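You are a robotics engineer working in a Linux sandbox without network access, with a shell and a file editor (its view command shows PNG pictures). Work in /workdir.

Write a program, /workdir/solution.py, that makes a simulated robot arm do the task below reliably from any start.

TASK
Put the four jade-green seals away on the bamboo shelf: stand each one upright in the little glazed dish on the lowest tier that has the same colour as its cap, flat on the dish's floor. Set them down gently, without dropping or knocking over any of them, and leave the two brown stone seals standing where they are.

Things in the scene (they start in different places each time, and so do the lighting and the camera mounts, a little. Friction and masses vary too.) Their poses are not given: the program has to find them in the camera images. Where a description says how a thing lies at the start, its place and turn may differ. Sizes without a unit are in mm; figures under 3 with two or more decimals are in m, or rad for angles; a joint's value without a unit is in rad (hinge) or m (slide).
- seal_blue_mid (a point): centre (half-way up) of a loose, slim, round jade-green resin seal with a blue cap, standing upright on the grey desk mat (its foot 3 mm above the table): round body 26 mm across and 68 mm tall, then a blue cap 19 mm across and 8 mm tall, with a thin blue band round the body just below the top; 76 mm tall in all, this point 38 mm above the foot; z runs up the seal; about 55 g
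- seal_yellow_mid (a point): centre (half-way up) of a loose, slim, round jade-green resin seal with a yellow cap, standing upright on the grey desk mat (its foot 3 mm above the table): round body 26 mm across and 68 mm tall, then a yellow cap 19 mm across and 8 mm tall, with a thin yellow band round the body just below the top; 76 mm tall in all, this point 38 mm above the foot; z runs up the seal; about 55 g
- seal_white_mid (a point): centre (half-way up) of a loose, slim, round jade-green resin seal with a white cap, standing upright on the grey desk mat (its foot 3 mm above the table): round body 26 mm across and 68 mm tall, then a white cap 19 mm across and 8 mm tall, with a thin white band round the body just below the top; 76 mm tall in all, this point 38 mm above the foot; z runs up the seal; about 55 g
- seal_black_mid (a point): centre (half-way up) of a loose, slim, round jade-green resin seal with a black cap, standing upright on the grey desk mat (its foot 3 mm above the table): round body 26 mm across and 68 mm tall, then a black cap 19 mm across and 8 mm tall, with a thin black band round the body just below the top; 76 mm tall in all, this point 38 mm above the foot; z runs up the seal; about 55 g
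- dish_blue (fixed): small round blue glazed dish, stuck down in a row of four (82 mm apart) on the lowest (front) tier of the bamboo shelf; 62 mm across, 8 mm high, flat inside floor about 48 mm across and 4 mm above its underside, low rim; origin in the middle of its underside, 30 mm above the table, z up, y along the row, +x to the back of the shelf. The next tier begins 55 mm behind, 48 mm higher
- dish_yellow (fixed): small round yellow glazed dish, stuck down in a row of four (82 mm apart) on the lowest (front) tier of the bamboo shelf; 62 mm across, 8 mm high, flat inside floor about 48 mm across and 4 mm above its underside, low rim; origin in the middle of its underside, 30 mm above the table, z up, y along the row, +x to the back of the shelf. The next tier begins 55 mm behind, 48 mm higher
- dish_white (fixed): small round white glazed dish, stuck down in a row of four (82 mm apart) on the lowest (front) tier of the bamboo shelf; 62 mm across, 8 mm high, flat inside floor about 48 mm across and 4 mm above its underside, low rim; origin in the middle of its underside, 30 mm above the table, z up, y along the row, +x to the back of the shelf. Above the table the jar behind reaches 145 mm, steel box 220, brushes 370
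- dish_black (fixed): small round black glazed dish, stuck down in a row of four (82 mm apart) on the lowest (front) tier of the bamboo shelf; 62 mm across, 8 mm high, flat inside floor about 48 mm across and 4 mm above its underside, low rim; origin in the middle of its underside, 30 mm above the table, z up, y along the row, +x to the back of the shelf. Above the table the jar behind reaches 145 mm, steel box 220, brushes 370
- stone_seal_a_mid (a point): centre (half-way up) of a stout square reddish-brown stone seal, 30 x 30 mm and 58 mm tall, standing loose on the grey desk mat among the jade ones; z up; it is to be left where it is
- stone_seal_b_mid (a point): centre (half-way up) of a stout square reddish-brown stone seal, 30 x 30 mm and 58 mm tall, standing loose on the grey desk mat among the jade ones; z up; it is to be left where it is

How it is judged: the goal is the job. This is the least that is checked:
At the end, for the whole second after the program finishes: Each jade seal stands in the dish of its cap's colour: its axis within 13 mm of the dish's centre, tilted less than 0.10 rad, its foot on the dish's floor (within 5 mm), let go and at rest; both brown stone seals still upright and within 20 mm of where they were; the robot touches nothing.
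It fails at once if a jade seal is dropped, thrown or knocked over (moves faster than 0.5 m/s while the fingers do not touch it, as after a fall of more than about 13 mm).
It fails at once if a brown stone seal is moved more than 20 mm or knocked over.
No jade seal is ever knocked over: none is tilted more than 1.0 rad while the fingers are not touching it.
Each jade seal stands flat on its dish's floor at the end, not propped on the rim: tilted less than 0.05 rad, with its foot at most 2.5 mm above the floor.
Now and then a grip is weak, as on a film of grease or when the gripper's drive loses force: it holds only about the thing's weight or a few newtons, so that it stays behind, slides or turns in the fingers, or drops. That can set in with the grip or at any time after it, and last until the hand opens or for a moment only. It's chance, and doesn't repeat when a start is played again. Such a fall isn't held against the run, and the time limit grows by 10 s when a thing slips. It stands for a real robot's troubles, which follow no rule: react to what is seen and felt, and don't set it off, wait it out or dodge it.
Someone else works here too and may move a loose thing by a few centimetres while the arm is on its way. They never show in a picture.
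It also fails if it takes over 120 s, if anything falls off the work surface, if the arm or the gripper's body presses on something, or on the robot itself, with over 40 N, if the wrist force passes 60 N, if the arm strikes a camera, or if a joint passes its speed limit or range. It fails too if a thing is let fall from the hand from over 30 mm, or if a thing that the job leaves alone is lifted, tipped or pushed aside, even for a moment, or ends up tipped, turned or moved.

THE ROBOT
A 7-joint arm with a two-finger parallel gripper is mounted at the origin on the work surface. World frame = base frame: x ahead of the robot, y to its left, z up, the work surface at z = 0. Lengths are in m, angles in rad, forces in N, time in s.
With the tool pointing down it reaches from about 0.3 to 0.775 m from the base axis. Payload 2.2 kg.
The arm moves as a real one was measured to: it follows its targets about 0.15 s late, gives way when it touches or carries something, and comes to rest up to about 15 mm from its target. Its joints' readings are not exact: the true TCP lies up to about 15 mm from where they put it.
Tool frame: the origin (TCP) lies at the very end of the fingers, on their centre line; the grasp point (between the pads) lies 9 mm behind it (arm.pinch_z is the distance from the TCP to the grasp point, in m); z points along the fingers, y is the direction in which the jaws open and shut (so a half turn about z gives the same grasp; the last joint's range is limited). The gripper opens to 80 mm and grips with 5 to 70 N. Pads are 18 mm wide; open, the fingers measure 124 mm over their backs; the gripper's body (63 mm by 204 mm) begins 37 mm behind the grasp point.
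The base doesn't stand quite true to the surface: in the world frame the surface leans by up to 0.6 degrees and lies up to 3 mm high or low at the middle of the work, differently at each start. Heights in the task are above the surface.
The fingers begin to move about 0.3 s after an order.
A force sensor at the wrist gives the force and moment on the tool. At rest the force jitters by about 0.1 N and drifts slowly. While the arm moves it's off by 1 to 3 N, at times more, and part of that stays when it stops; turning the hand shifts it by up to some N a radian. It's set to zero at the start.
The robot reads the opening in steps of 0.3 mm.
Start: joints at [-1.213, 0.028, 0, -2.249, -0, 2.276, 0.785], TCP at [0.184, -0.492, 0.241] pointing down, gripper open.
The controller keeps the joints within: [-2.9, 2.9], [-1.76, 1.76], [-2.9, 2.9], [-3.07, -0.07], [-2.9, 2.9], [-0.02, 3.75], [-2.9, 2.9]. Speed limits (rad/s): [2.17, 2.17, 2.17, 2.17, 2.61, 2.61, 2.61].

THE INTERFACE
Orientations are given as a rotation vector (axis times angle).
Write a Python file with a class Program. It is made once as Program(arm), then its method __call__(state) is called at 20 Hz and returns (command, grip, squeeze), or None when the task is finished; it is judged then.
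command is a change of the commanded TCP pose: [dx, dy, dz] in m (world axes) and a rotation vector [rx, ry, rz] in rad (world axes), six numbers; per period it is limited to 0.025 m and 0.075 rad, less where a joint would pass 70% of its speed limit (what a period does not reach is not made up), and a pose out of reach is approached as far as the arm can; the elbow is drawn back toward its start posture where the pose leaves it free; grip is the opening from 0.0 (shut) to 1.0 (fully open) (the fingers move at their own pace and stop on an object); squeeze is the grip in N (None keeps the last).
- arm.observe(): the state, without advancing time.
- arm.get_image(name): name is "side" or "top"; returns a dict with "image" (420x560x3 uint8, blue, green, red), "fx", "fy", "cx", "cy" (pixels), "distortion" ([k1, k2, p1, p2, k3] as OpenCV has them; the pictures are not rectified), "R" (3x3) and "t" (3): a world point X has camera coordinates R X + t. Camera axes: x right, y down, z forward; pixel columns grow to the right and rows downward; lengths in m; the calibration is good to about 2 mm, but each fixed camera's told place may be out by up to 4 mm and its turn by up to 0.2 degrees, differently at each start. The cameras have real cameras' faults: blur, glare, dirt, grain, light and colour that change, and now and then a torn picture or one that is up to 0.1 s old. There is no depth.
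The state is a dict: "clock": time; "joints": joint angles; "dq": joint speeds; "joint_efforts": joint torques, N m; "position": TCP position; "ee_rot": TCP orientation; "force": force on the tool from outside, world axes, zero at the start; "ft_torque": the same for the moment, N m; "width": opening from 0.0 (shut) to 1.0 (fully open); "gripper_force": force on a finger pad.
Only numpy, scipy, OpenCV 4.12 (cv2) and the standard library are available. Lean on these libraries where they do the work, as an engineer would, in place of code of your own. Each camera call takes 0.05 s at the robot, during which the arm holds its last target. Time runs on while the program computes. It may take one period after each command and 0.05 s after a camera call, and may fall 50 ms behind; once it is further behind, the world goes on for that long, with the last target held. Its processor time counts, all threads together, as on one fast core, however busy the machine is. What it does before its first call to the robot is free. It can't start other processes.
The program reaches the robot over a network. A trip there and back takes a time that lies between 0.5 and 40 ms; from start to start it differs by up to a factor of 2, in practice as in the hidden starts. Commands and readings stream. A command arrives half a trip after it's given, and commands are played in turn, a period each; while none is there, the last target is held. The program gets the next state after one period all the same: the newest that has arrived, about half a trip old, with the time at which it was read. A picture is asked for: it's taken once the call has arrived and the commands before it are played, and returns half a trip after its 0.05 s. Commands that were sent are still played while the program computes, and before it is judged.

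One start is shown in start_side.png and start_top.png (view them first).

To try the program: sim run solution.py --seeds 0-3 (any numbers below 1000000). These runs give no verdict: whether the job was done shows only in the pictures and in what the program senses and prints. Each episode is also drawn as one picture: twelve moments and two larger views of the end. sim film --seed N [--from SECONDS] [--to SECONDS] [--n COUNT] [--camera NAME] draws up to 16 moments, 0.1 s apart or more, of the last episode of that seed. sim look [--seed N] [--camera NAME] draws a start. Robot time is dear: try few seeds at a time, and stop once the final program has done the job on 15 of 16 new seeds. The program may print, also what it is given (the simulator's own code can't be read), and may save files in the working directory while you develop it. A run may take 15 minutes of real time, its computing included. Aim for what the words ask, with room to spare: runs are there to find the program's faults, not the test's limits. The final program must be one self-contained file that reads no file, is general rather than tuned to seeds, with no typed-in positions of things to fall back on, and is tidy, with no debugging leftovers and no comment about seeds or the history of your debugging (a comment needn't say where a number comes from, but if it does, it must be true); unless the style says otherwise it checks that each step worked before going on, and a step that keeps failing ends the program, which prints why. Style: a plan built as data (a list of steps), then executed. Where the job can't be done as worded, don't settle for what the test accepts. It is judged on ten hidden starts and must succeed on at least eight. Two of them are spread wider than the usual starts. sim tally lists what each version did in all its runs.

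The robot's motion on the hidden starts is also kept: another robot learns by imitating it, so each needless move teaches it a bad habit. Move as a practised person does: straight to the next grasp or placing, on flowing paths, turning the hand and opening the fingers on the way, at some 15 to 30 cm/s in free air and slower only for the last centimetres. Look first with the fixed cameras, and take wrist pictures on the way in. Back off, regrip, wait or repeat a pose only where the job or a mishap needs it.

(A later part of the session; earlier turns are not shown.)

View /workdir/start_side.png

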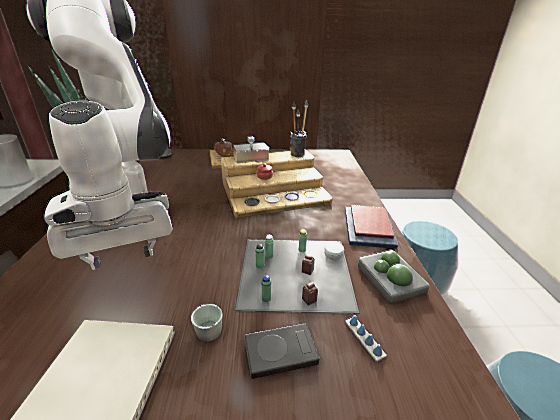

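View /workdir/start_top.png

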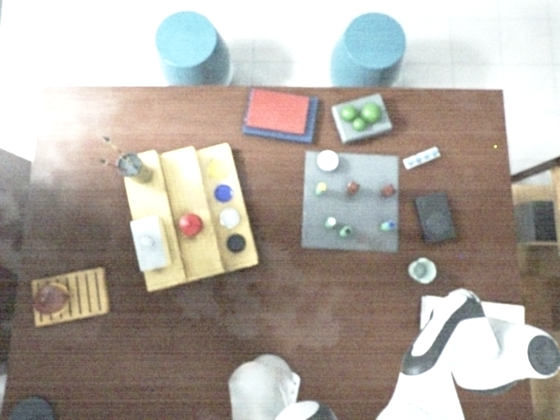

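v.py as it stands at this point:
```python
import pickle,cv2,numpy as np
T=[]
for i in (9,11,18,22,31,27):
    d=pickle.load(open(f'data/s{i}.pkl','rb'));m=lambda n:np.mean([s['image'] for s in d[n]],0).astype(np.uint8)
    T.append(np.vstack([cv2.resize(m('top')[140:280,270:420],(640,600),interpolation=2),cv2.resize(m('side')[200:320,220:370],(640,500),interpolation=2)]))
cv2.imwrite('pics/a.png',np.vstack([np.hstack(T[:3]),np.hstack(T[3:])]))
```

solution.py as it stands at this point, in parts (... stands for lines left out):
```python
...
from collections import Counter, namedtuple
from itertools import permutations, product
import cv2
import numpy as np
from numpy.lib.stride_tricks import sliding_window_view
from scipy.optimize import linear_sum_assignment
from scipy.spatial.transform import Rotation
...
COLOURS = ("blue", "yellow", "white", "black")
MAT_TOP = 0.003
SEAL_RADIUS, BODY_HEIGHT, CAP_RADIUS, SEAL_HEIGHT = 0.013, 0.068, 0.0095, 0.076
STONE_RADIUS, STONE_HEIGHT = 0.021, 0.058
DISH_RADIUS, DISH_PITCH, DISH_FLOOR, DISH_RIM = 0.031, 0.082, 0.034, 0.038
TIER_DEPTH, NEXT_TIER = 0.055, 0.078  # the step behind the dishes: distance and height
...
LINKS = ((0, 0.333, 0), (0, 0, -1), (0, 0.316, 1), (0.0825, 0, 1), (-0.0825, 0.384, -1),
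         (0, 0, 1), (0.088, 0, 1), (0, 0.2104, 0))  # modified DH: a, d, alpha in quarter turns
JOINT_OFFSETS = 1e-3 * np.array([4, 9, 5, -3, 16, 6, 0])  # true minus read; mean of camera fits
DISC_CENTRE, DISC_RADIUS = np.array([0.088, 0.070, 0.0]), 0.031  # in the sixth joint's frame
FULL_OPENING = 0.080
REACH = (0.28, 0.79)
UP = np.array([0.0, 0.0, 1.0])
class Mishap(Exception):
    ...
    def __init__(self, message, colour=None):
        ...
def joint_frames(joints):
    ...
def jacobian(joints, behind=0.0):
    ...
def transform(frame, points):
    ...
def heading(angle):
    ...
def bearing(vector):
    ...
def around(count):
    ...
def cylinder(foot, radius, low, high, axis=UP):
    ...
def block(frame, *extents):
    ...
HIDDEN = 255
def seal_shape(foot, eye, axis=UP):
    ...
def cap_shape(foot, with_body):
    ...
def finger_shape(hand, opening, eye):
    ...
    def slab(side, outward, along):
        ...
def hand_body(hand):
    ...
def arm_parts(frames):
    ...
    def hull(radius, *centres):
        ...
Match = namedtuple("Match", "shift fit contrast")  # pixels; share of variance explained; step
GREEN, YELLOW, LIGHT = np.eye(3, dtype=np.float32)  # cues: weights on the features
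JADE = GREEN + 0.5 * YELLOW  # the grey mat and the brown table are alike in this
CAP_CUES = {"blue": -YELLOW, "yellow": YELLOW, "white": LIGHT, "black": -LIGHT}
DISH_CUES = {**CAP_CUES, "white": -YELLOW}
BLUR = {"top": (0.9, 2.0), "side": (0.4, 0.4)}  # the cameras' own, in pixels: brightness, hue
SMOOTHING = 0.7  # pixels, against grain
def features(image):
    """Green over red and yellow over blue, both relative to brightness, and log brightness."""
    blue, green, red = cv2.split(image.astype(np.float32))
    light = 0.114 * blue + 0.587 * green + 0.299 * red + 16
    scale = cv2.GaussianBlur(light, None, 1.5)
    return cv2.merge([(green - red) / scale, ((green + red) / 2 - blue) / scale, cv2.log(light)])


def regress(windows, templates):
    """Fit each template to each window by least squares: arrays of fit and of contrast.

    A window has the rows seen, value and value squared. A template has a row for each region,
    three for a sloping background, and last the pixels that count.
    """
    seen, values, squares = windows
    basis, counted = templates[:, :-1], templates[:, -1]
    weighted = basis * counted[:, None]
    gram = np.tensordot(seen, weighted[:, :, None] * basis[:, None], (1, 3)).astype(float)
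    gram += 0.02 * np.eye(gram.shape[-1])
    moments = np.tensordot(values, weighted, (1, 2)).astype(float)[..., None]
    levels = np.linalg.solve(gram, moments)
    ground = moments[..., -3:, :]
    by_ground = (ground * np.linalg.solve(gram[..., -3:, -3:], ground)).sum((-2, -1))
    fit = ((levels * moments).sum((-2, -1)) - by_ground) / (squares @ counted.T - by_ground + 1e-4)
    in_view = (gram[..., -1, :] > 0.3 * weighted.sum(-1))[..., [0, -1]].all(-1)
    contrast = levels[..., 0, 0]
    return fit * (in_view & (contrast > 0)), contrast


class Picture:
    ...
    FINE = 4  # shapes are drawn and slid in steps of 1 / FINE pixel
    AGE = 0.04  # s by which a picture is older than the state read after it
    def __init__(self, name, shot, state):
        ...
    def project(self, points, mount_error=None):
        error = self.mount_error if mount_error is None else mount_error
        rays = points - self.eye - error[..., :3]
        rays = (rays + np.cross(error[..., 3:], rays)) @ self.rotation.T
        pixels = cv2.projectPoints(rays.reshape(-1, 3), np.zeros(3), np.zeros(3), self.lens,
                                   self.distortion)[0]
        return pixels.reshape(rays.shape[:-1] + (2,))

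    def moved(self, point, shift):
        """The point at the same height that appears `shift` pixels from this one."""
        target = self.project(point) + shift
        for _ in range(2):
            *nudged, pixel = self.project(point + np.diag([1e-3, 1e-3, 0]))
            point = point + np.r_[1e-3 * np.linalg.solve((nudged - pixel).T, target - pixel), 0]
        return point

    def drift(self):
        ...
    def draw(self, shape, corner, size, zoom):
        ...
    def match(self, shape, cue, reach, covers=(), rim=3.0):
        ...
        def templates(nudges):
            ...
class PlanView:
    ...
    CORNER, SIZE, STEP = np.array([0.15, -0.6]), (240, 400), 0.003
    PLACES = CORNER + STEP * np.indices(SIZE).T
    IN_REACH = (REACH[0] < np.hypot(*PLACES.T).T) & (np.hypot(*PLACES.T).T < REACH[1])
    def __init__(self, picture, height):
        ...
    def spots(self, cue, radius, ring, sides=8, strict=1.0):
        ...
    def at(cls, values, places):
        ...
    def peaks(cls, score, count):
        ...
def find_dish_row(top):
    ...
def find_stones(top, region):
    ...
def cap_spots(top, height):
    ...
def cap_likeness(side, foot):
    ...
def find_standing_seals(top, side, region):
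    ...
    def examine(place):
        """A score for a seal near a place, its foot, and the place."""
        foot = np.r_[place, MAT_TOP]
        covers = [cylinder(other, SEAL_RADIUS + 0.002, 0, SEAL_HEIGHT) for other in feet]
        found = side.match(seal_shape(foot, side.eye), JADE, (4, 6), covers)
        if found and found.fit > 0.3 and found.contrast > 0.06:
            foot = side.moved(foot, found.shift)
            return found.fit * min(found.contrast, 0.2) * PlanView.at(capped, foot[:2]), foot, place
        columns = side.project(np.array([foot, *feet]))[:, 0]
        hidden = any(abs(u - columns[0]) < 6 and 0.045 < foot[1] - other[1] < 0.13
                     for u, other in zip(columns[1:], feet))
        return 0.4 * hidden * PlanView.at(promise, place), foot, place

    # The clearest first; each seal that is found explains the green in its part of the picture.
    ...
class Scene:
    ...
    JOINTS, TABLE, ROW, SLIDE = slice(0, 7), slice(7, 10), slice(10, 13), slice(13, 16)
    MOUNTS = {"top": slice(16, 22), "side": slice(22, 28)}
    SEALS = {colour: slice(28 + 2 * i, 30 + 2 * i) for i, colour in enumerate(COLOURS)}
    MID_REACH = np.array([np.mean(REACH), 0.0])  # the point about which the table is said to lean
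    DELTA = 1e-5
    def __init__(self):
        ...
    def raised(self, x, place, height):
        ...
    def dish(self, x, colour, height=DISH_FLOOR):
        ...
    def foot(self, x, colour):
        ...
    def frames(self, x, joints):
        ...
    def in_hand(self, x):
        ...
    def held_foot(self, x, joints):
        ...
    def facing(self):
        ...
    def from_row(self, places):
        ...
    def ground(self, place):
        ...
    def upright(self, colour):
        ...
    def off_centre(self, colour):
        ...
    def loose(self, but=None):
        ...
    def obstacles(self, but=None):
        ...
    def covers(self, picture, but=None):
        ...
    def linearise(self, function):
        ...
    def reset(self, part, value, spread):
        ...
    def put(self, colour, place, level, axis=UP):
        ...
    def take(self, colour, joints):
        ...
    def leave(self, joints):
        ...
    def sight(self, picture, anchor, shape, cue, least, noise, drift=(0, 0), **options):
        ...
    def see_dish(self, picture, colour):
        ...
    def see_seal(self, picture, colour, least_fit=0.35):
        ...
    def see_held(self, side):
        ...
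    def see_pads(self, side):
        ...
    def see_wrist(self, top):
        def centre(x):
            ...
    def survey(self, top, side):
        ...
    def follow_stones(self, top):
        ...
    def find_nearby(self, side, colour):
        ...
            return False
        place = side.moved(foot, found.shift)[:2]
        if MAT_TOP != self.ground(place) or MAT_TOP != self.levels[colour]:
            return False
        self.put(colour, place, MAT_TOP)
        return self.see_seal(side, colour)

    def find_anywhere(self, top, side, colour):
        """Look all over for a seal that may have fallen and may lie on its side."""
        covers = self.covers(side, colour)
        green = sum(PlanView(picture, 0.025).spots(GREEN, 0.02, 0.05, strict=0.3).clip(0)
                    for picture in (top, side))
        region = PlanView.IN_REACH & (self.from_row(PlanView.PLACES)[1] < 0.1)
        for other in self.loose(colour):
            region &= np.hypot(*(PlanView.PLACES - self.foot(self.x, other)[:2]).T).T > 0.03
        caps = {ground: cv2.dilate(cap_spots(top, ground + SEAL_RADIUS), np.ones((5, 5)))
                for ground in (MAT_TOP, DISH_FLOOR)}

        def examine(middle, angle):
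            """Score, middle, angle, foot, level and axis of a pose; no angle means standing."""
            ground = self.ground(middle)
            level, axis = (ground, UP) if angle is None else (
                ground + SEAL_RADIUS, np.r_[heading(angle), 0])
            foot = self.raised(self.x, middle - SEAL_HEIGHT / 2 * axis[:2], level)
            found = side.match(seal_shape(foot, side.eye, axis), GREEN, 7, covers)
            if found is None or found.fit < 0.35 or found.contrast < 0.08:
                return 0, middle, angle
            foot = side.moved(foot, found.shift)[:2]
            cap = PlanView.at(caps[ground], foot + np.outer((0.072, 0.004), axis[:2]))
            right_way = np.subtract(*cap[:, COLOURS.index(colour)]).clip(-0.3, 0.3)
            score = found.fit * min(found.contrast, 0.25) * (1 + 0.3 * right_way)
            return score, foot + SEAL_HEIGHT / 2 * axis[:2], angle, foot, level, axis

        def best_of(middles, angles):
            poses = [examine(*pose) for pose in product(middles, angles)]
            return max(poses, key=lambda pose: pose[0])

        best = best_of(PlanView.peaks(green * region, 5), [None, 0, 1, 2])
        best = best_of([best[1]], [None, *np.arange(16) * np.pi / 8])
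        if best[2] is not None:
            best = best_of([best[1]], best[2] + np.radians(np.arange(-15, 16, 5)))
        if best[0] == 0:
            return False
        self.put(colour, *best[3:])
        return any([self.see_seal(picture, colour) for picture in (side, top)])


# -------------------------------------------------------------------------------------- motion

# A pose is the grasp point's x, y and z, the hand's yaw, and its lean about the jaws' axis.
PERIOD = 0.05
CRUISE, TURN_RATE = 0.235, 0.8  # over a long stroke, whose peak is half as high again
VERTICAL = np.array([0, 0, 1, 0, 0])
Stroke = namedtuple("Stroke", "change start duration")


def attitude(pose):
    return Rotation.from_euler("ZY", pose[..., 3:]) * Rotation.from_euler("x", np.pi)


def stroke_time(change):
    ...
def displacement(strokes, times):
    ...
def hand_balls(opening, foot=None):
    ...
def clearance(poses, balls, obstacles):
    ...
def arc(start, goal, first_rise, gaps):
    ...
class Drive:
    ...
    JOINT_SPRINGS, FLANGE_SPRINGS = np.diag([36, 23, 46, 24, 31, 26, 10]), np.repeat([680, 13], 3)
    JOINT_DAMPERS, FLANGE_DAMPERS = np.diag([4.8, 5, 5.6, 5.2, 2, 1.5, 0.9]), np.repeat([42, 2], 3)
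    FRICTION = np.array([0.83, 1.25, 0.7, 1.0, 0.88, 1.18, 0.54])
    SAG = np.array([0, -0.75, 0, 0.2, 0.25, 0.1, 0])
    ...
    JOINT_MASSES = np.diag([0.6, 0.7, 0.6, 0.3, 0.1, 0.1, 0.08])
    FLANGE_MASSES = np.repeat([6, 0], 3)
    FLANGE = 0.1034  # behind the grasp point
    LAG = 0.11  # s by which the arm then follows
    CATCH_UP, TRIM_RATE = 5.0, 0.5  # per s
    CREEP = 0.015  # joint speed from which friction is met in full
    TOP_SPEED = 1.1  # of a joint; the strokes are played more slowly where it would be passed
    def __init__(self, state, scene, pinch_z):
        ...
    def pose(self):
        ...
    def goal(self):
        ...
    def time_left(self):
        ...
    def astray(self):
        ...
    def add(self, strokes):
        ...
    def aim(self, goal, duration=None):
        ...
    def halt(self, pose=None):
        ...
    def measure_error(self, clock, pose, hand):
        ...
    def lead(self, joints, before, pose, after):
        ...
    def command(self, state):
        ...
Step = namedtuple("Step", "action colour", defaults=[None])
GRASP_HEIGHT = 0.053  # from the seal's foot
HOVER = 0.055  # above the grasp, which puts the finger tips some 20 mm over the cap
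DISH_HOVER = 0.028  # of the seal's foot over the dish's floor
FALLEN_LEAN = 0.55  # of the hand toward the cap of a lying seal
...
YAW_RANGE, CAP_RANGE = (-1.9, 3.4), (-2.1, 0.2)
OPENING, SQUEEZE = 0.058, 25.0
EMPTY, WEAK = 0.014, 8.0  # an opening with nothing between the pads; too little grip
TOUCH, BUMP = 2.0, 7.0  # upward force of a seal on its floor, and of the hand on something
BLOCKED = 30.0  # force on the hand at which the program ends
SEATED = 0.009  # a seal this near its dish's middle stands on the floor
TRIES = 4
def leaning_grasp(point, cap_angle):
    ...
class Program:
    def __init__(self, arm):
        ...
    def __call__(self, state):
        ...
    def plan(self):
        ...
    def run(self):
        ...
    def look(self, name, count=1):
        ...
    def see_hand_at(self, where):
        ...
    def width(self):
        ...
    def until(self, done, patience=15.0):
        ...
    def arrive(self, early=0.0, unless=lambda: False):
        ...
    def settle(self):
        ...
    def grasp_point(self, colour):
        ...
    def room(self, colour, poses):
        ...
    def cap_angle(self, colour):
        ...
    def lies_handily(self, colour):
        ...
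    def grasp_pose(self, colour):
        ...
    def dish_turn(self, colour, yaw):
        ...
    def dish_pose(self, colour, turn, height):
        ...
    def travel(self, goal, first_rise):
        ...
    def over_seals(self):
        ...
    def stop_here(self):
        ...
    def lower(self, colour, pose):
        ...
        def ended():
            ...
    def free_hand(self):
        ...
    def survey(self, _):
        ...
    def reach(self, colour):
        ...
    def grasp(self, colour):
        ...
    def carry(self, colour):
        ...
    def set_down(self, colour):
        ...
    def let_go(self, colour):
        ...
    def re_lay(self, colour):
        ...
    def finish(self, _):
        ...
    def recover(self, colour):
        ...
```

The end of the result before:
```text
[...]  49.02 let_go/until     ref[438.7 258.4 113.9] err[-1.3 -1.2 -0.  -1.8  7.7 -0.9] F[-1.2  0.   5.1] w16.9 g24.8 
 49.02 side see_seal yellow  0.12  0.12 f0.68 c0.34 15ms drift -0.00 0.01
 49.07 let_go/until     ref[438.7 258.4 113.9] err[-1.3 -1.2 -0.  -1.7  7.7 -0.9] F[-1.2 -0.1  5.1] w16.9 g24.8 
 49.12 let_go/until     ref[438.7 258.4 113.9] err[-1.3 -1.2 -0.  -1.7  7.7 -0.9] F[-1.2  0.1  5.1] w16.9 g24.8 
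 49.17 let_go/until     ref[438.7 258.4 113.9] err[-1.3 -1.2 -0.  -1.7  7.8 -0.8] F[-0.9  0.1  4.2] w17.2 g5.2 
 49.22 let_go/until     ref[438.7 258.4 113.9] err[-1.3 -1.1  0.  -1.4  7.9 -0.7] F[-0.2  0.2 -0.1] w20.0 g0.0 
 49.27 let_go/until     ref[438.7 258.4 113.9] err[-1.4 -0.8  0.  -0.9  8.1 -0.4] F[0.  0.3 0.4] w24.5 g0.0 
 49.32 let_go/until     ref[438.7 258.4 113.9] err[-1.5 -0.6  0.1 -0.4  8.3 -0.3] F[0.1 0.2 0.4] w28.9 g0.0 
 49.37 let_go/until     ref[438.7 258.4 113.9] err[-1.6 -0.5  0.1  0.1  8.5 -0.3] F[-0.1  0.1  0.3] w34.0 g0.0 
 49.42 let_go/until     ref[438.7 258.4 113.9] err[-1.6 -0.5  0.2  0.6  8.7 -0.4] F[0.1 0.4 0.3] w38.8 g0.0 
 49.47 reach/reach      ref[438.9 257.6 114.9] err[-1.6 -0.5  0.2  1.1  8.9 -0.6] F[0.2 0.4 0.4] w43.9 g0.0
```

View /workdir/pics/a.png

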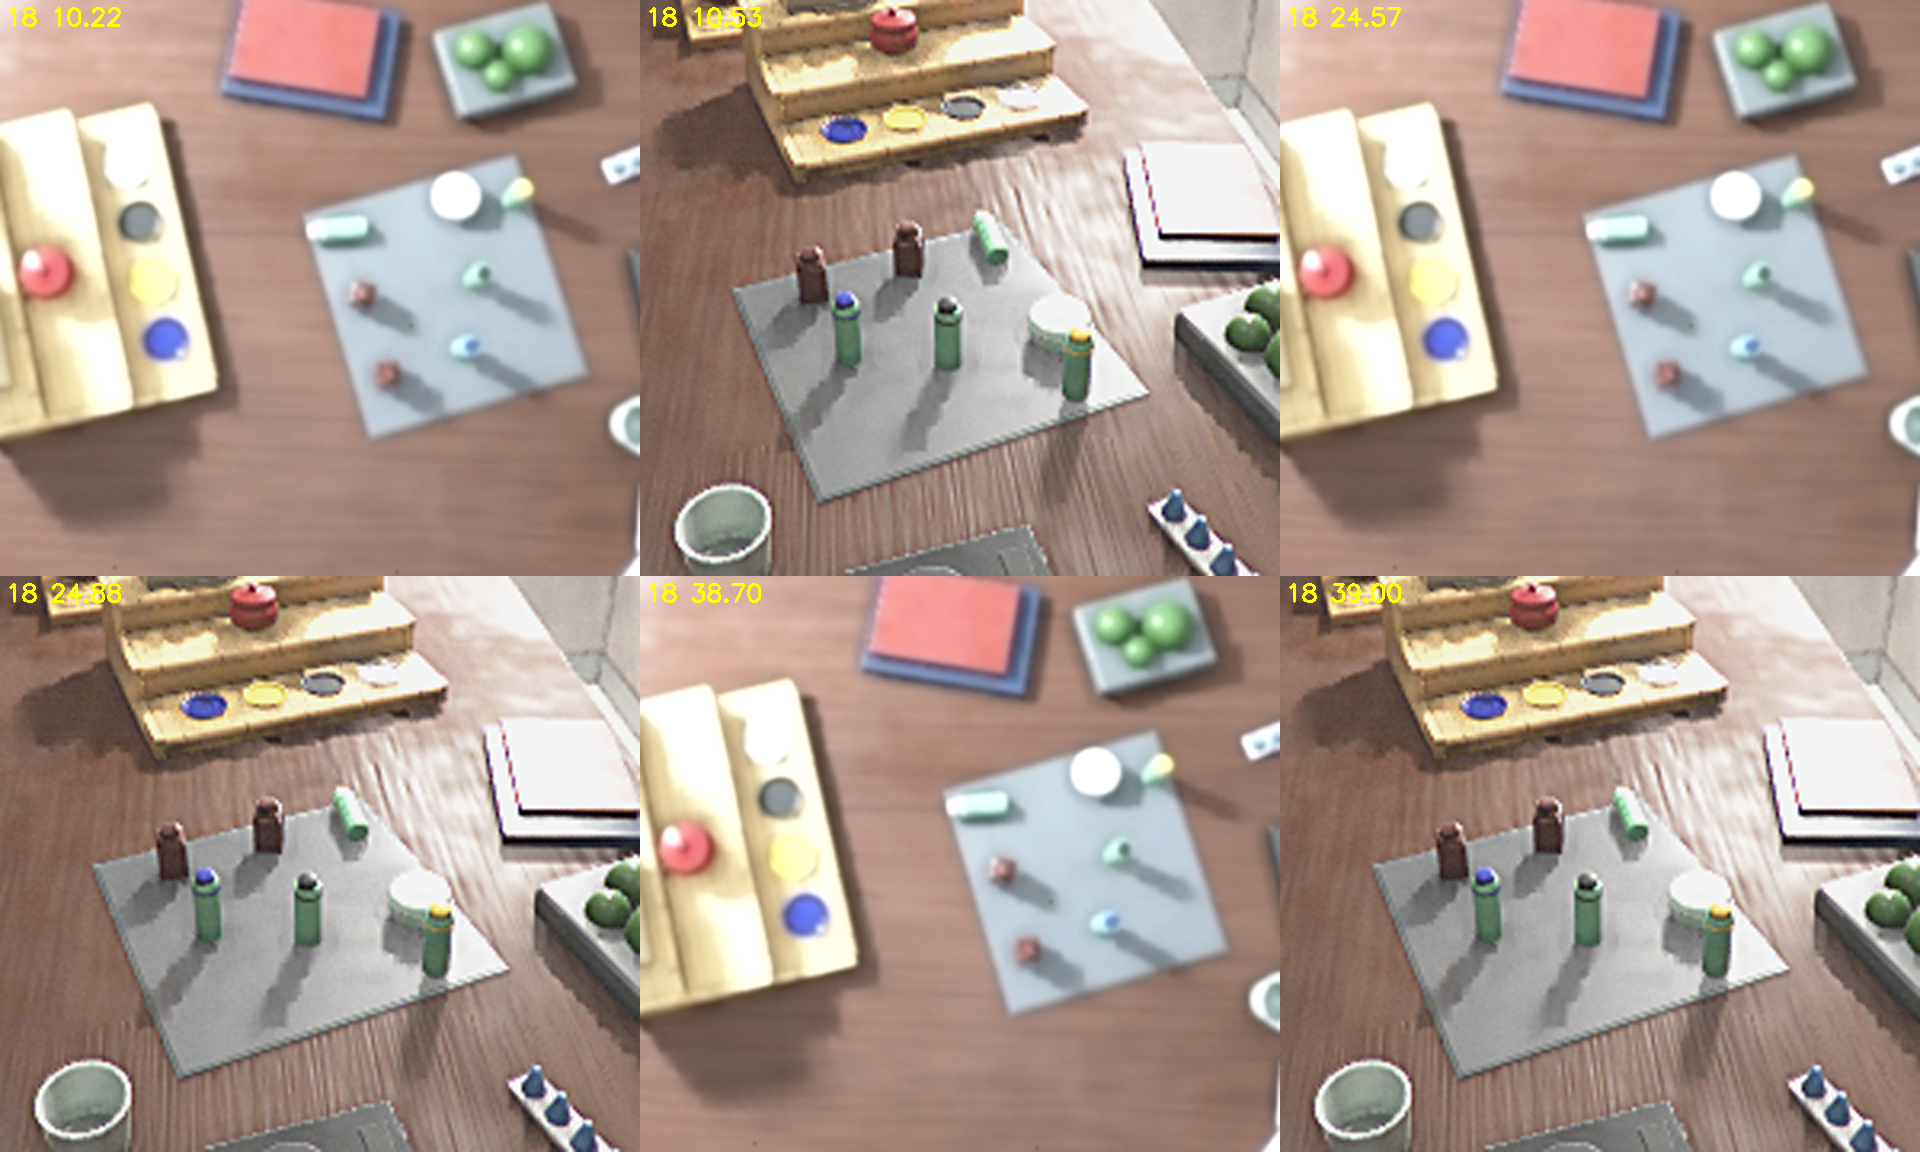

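```bash
cd /workdir && mkdir -p keep && cp runs/16.pkl runs/17.pkl runs/18.pkl keep/ && cat > fa.py <<'E'
exec(open('solution.py').read())
import pickle,time,sys,copy
np.set_printoptions(precision=3,suppress=True,linewidth=200)
def pic(p):
    q=Picture.__new__(Picture);q.__dict__.update(copy.deepcopy(p[3]));q.image=p[2];return q
om=Picture.match
def m(self,shape,*a,**k):
    r=om(self,shape,*a,**k);f=sys._getframe(1)
    if V and f.f_code.co_name=='examine' and r:print('   ',self.name,f.f_locals['middle'],f.f_locals['angle'],r.shift,'%.2f %.2f'%(r.fit,r.contrast))
    return r
Picture.match=m
V=len(sys.argv)>1
for s,c in (('16','yellow'),('17','white'),('18','white')):
    Ps=pickle.load(open(f'keep/{s}.pkl','rb'))['pics']
    for a,b in zip(Ps[2:],Ps[3:]):
        if a[0]=='top' and b[0]=='side' and b[1]['position'][1]<-.45:
            S=Scene();S.__dict__.update(copy.deepcopy(b[4]));t=time.process_time()
            r=S.find_anywhere(pic(a),pic(b),c);print(s,'%.1f'%b[1]['clock'],r,S.foot(S.x,c),S.axes[c],'%.2fs'%(time.process_time()-t))
            if V:break
E
OMP_NUM_THREADS=1 python3 fa.py; OMP_NUM_THREADS=1 python3 fa.py v | tail -42
```

```text
16 17.9 True [ 0.395 -0.207  0.017] [-0.924  0.383  0.   ] 1.00s
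16 33.3 True [0.394 0.168 0.016] [ 0.087 -0.996  0.   ] 0.92s
17 10.3 True [ 0.393 -0.065  0.015] [-0.462  0.887  0.   ] 0.92s
18 10.5 True [0.407 0.158 0.047] [ 0.887 -0.462  0.   ] 0.86s
18 24.9 True [0.409 0.158 0.048] [ 0.843 -0.537  0.   ] 1.01s
18 39.0 True [0.41  0.158 0.048] [ 0.793 -0.609  0.   ] 0.97s
18 52.8 True [0.407 0.161 0.048] [ 0.887 -0.462  0.   ] 0.87s
    side [ 0.375 -0.028] 1.7889624832941877 [ 0.125 -0.375] 0.53 0.25
    side [ 0.375 -0.028] 1.8762289458939043 [ 0.125 -0.125] 0.68 0.29
    side [ 0.375 -0.028] 1.9634954084936207 [0.125 0.125] 0.82 0.32
    side [ 0.375 -0.028] 2.050761871093337 [0.125 0.125] 0.90 0.34
    side [ 0.375 -0.028] 2.1380283336930535 [-0.125  0.125] 0.88 0.34
    side [ 0.375 -0.028] 2.2252947962927703 [-0.875 -0.125] 0.81 0.32
17 10.3 True [ 0.393 -0.065  0.015] [-0.462  0.887  0.   ] 0.95s
    side [ 0.33  -0.459] 0 [ 0.625 -5.375] 0.51 0.13
    side [ 0.33  -0.459] 1 [ 1.625 -4.625] 0.42 0.10
    side [ 0.579 -0.072] None [1.625 3.625] 0.44 0.17
    side [ 0.579 -0.072] 0 [-4.375  4.625] 0.47 0.01
    side [ 0.579 -0.072] 2 [-0.375 -1.125] 0.57 0.19
    side [ 0.765 -0.117] 2 [ 1.625 -0.875] 0.18 0.03
    side [0.429 0.168] 0 [2.375 2.875] 0.66 0.15
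    side [0.429 0.168] 1 [1.625 1.625] 0.55 0.15
    side [0.429 0.168] 2 [-0.125  3.625] 0.43 0.15
    side [ 0.339 -0.153] 0 [ 3.625 -1.625] 0.62 0.14
    side [ 0.339 -0.153] 1 [ 2.625 -2.625] 0.37 0.11
    side [ 0.339 -0.153] 2 [-4.375  1.125] 0.53 0.12
    side [0.439 0.143] None [-2.375  4.375] 0.39 0.14
    side [0.439 0.143] 0.0 [-0.375 -0.125] 0.62 0.15
    side [0.439 0.143] 0.39269908169872414 [-0.625 -0.375] 0.58 0.14
    side [0.439 0.143] 0.7853981633974483 [-0.375 -0.875] 0.57 0.15
    side [0.439 0.143] 1.1780972450961724 [-1.375 -1.375] 0.47 0.14
    side [0.439 0.143] 1.5707963267948966 [-3.125  0.375] 0.43 0.14
    side [0.439 0.143] 1.9634954084936207 [-2.625  0.625] 0.44 0.14
    side [0.439 0.143] 2.356194490192345 [-4.375 -0.375] 0.54 0.15
    side [0.439 0.143] 2.748893571891069 [-4.625 -0.125] 0.61 0.14
    side [0.439 0.143] 3.141592653589793 [-5.375  0.125] 0.63 0.15
    side [0.439 0.143] 3.5342917352885173 [-6.125  1.125] 0.63 0.15
    side [0.439 0.143] 3.9269908169872414 [-3.125  0.625] 0.62 0.15
    side [0.439 0.143] 4.319689898685965 [-0.375 -2.125] 0.51 0.03
    side [0.439 0.143] 4.71238898038469 [-2.125  4.375] 0.47 0.19
    side [0.439 0.143] 5.105088062083414 [-1.125  3.875] 0.47 0.19
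    side [0.439 0.143] 5.497787143782138 [-6.375 -1.375] 0.60 0.06
    side [0.439 0.143] 5.890486225480862 [0.125 0.625] 0.63 0.16
    side [0.439 0.137] 5.803219762881145 [0.375 0.375] 0.61 0.17
    side [0.439 0.137] 5.890486225480862 [-0.125  0.125] 0.63 0.16
    side [0.439 0.137] 5.977752688080578 [-0.125 -0.375] 0.63 0.15
    side [0.439 0.137] 6.065019150680294 [-0.125 -0.375] 0.62 0.15
    side [0.439 0.137] 6.152285613280011 [-0.375 -0.375] 0.61 0.15
18 10.5 True [0.407 0.158 0.047] [ 0.887 -0.462  0.   ] 0.98s
```

```bash
cd /workdir && python3 - <<'E'
exec(open('ed.py').read())
rep('''        green = sum(PlanView(picture, 0.025).spots(GREEN, 0.02, 0.05, strict=0.3).clip(0)
                    for picture in (top, side))
''','''        green = sum(cv2.GaussianBlur(greenness(PlanView(picture, 0.025).values), None, 3)
                    for picture in (top, side))
''')
rep('''def regress(''','''def greenness(values):
    """By how much green exceeds both red and blue; it does not on the table, mat or shelf."""
    return np.minimum(values @ GREEN, values @ JADE).clip(0, 0.2)


def regress(''')
rep('''            foot = side.moved(foot, found.shift)[:2]
            cap = PlanView.at(caps[ground], foot + np.outer((0.072, 0.004), axis[:2]))
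            right_way = np.subtract(*cap[:, COLOURS.index(colour)]).clip(-0.3, 0.3)
            score = found.fit * min(found.contrast, 0.25) * (1 + 0.3 * right_way)
            return score, foot + SEAL_HEIGHT / 2 * axis[:2], angle, foot, level, axis
''','''            foot = side.moved(foot, found.shift)
            middle = foot + SEAL_HEIGHT / 2 * axis
            body = features(cv2.getRectSubPix(side.image, (5, 5), tuple(side.project(middle))))
            ends = PlanView.at(caps[ground], foot[:2] + np.outer((0.072, 0.004), axis[:2]))
            right_way = np.subtract(*ends[:, COLOURS.index(colour)]).clip(-0.3, 0.3)
            score = found.fit * greenness(body).mean() * (1 + 0.3 * right_way)
            return score, middle[:2], angle, foot[:2], level, axis
''')
rep('''        best = best_of(PlanView.peaks(green * region, 5), [None, 0, 1, 2])
''','''        best = best_of(PlanView.peaks(green * region, 4), [None, *np.arange(4) * np.pi / 4])
''')
rep('if best[0] == 0:','if best[0] < 0.03:')
save()
E
sed -i "s/r=S.find_anywhere/r=S.find_anywhere/" fa.py; OMP_NUM_THREADS=1 python3 fa.py; OMP_NUM_THREADS=1 python3 fa.py v | tail -42
cat > fb.py <<'E'
exec(open('solution.py').read())
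import pickle,copy
from multiprocessing import Pool
def one(i):
    d=pickle.load(open(f'data/s{i}.pkl','rb'))
    top,side=[Picture(n,dict(d[n][0],image=np.median([s['image'] for s in d[n][:3]],0).astype(np.uint8)),d['st']) for n in('top','side')]
    S=Scene();S.survey(top,side);o=[]
    for c in COLOURS:
        T=copy.deepcopy(S);r=T.find_anywhere(top,side,c);e=np.linalg.norm(T.foot(T.x,c)-S.foot(S.x,c))*1e3
        o.append('%s%.0f%s'%('' if r else 'NO',e,'' if T.upright(c) else 'L'))
    return '%d %s'%(i,o)
print('\n'.join(Pool(4).map(one,range(32))))
E
OMP_NUM_THREADS=1 python3 fb.py
```

```text
16 17.9 True [ 0.395 -0.207  0.017] [-0.924  0.383  0.   ] 1.03s
16 33.3 True [0.402 0.101 0.016] [-0.174  0.985  0.   ] 0.96s
17 10.3 True [ 0.393 -0.065  0.015] [-0.462  0.887  0.   ] 0.98s
18 10.5 True [ 0.591 -0.104  0.016] [-0.216  0.976  0.   ] 1.03s
18 24.9 True [ 0.59  -0.103  0.017] [-0.216  0.976  0.   ] 0.95s
18 39.0 True [ 0.589 -0.104  0.017] [-0.216  0.976  0.   ] 0.97s
18 52.8 True [ 0.59  -0.104  0.017] [-0.216  0.976  0.   ] 0.98s
    side [ 0.375 -0.03 ] 2.050761871093337 [-0.125 -0.125] 0.89 0.34
    side [ 0.375 -0.03 ] 2.1380283336930535 [-0.375 -0.125] 0.87 0.34
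    side [ 0.375 -0.03 ] 2.2252947962927703 [-0.875 -0.125] 0.81 0.32
17 10.3 True [ 0.393 -0.065  0.015] [-0.462  0.887  0.   ] 1.09s
    side [ 0.582 -0.099] None [-0.125 -0.875] 0.44 0.17
    side [ 0.582 -0.099] 0.0 [-6.375  0.375] 0.48 0.01
    side [ 0.582 -0.099] 0.7853981633974483 [-4.375  4.375] 0.49 0.00
    side [ 0.582 -0.099] 1.5707963267948966 [-0.375 -6.375] 0.66 0.21
    side [ 0.582 -0.099] 2.356194490192345 [-1.375 -4.625] 0.35 0.14
    side [ 0.576 -0.063] None [2.625 5.125] 0.46 0.17
    side [ 0.576 -0.063] 0.0 [-5.375 -1.375] 0.50 0.00
    side [ 0.576 -0.063] 0.7853981633974483 [-4.875  1.375] 0.46 0.04
    side [ 0.576 -0.063] 1.5707963267948966 [ 2.875 -0.125] 0.64 0.21
    side [ 0.576 -0.063] 2.356194490192345 [1.625 0.875] 0.36 0.14
    side [ 0.426 -0.201] 0.0 [-0.125  2.625] 0.19 0.01
    side [ 0.426 -0.201] 0.7853981633974483 [-1.875 -1.625] 0.18 0.01
    side [ 0.525 -0.216] None [4.625 3.375] 0.22 0.00
    side [ 0.525 -0.216] 1.5707963267948966 [5.625 0.375] 0.17 0.00
    side [ 0.525 -0.216] 2.356194490192345 [-1.125  0.625] 0.16 0.00
    side [ 0.586 -0.063] None [0.125 5.375] 0.45 0.17
    side [ 0.586 -0.063] 0.0 [-5.875  6.375] 0.50 0.01
    side [ 0.586 -0.063] 1.1780972450961724 [3.375 1.625] 0.27 0.11
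    side [ 0.586 -0.063] 1.5707963267948966 [0.125 0.125] 0.65 0.21
    side [ 0.586 -0.063] 1.9634954084936207 [-1.375  0.625] 0.61 0.20
    side [ 0.586 -0.063] 2.356194490192345 [-1.125  1.125] 0.35 0.14
    side [ 0.586 -0.063] 2.748893571891069 [ 3.625 -2.375] 0.36 0.03
    side [ 0.586 -0.063] 3.141592653589793 [ 3.125 -2.875] 0.48 0.02
    side [ 0.586 -0.063] 3.5342917352885173 [ 1.625 -3.375] 0.52 0.01
    side [ 0.586 -0.063] 3.9269908169872414 [2.875 3.625] 0.48 0.05
    side [ 0.586 -0.063] 4.319689898685965 [-2.125  0.125] 0.41 0.13
    side [ 0.586 -0.063] 4.71238898038469 [0.375 1.125] 0.64 0.20
    side [ 0.586 -0.063] 5.105088062083414 [1.875 4.125] 0.57 0.19
    side [ 0.586 -0.063] 5.497787143782138 [4.375 4.375] 0.34 0.15
    side [ 0.586 -0.063] 5.890486225480862 [-6.125 -2.125] 0.34 0.00
    side [ 0.58  -0.066] 1.7016960206944713 [ 1.125 -0.375] 0.73 0.23
    side [ 0.58  -0.066] 1.7889624832941877 [ 0.625 -0.625] 0.70 0.23
    side [ 0.58  -0.066] 1.8762289458939043 [ 0.375 -0.375] 0.67 0.22
    side [ 0.58  -0.066] 1.9634954084936207 [-0.125 -0.125] 0.62 0.20
    side [ 0.58  -0.066] 2.050761871093337 [-0.125  0.125] 0.54 0.18
    side [ 0.58  -0.066] 2.1380283336930535 [-0.625  0.375] 0.48 0.17
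    side [ 0.58  -0.066] 2.2252947962927703 [-0.375  0.375] 0.41 0.15
18 10.5 True [ 0.591 -0.104  0.016] [-0.216  0.976  0.   ] 1.08s
0 ['61L', '1', '0', '58L']
1 ['51L', '49L', '57L', '0']
2 ['0', '63L', '0', '60L']
3 ['51L', '66L', '2', '64L']
4 ['1', '53L', '41L', '65L']
5 ['50L', '0', '67L', '0']
6 ['50L', '0', '0', '61L']
7 ['53L', '0', '0', '60L']
8 ['57L', '0', '64L', '1']
9 ['53L', '66L', '0', '0']
10 ['63L', '2', '0', '62L']
11 ['0', '62L', '0', '1']
12 ['0', '1', '1', '65L']
13 ['0', '1', '0', '60L']
14 ['51L', '0', '0', '1']
15 ['59L', '543L', '59L', '68L']
16 ['0', '1', '58L', '62L']
17 ['69L', '73L', '63L', '1']
18 ['53L', '0', '1', '0']
19 ['1', '1', '0', '0']
20 ['0', '1', '0', '60L']
21 ['57L', '0', '1', '63L']
22 ['0', '0', '0', '58L']
23 ['61L', '64L', '62L', '0']
24 ['55L', '55L', '41L', '41L']
25 ['0', '0', '0', '68L']
26 ['40L', '0', '60L', '1']
27 ['1', '0', '1', '0']
28 ['1', '1', '0', '1']
29 ['50L', '0', '49L', '64L']
30 ['58L', '1', '0', '62L']
31 ['61L', '64L', '54L', '0']
```

```bash
cd /workdir && python3 - <<'E'
exec(open('ed.py').read())
between('    def find_anywhere','# -------------------------------------------------------------------------------------- motion','''    def find_anywhere(self, top, side, colour):
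        """Look all over for a seal that may have fallen and may lie on its side."""
        covers = {picture: self.covers(picture, colour) for picture in (top, side)}
        green = sum(cv2.GaussianBlur(greenness(PlanView(picture, 0.025).values), None, 3)
                    for picture in (top, side))
        region = PlanView.IN_REACH & (self.from_row(PlanView.PLACES)[1] < TIER_DEPTH)
        for other in self.loose(colour):
            region &= np.hypot(*(PlanView.PLACES - self.foot(self.x, other)[:2]).T).T > 0.03

        def examine(place, angle):
            """Score, place, angle, foot and axis of a pose near a place; no angle means standing.

            Only both cameras together tell a standing seal from one that lies end on.
            """
            standing = angle is None
            axis = UP if standing else np.r_[heading(angle), 0]
            foot = self.raised(self.x, place - BODY_HEIGHT / 2 * axis[:2],
                               self.ground(place) + SEAL_RADIUS * (not standing))
            first, second = (side, top) if standing else (top, side)
            found = first.match(seal_shape(foot, first.eye, axis), GREEN, 9, covers[first])
            if found is None or found.fit < 0.35:
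                return 0, place, angle
            foot = first.moved(foot, found.shift)
            check = second.match(seal_shape(foot, second.eye, axis), GREEN, 4, covers[second])
            middle = foot + BODY_HEIGHT / 2 * axis
            score = found.fit * max(0.2, check.fit if check else 0) * greenness(side.at(middle))
            return score, middle[:2], angle, foot, axis

        def best_of(places, angles):
            poses = [examine(*pose) for pose in product(places, angles)]
            return max(poses, key=lambda pose: pose[0])

        places = PlanView.peaks(green * region, 3)
        lying = best_of(places, np.arange(6) * np.pi / 6)
        lying = best_of([lying[1]], lying[2] + np.radians(np.arange(-16, 17, 4)))
        best = max(best_of(places, [None]), lying, key=lambda pose: pose[0])
        if best[0] < 0.01:
            return False
        _, place, angle, foot, axis = best
        if angle is not None:
            ends = foot + np.outer((BODY_HEIGHT + 0.004, -0.004), axis)
            if sum(picture.at(ends[0]) - picture.at(ends[1])
                   for picture in (top, side)) @ CAP_CUES[colour] < 0:
                foot, axis = foot + BODY_HEIGHT * axis, -axis
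        self.put(colour, foot[:2], self.ground(place) + SEAL_RADIUS * (angle is not None), axis)
        return any([self.see_seal(picture, colour) for picture in (side, top)])


''')
rep('''    def moved(self, point, shift):''','''    def at(self, point):
        """The features where a point appears."""
        return features(cv2.getRectSubPix(self.image, (3, 3), tuple(self.project(point)))).mean((0, 1))

    def moved(self, point, shift):''')
save()
E
sed -i "s/'middle'/'place'/" fa.py; OMP_NUM_THREADS=1 python3 fa.py; OMP_NUM_THREADS=1 python3 fb.py
```

```text
16 17.9 True [ 0.393 -0.209  0.017] [-0.899  0.438  0.   ] 1.24s
16 33.3 True [0.395 0.171 0.016] [-0. -1. -0.] 1.19s
17 10.3 True [ 0.393 -0.066  0.015] [-0.438  0.899  0.   ] 1.09s
18 10.5 True [ 0.589 -0.111  0.017] [-0.276  0.961  0.   ] 1.17s
18 24.9 True [ 0.584 -0.113  0.017] [-0.208  0.978  0.   ] 1.05s
18 39.0 True [ 0.584 -0.114  0.017] [-0.208  0.978  0.   ] 1.02s
18 52.8 True [ 0.586 -0.112  0.017] [-0.276  0.961  0.   ] 1.09s
0 ['1', '0', '0', '1']
1 ['0', '0', '0', '23L']
2 ['0', '1', '0', '1']
3 ['1', '1', '2', '1']
4 ['0', '0', '0', '0']
5 ['0', '0', '2', '1']
6 ['0', '0', '0', '0']
7 ['0', '0', '0', '0']
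8 ['0', '0', '0', '1']
9 ['0', '0', '1', '46L']
10 ['1', '2', '1', '0']
11 ['0', '0', '0', '1']
12 ['1', '0', '0', '0']
13 ['0', '1', '0', '0']
14 ['0', '1', '0', '1']
15 ['0', '153L', '0', '1']
16 ['1', '1', '0', '0']
17 ['65L', '0', '0', '0']
18 ['0', '1', '1', '0']
19 ['0', '1', '1', '0']
20 ['0', '1', '0', '1']
21 ['1', '0', '1', '0']
22 ['0', '0', '0', '1']
23 ['0', '1', '0', '1']
24 ['1', '0', '0', '0']
25 ['1', '1', '0', '1']
26 ['0', '0', '0', '1']
27 ['1', '0', '0', '0']
28 ['1', '0', '0', '1']
29 ['0', '0', '0', '0']
30 ['0', '0', '0', '1']
31 ['0', '0', '0', '0']
```

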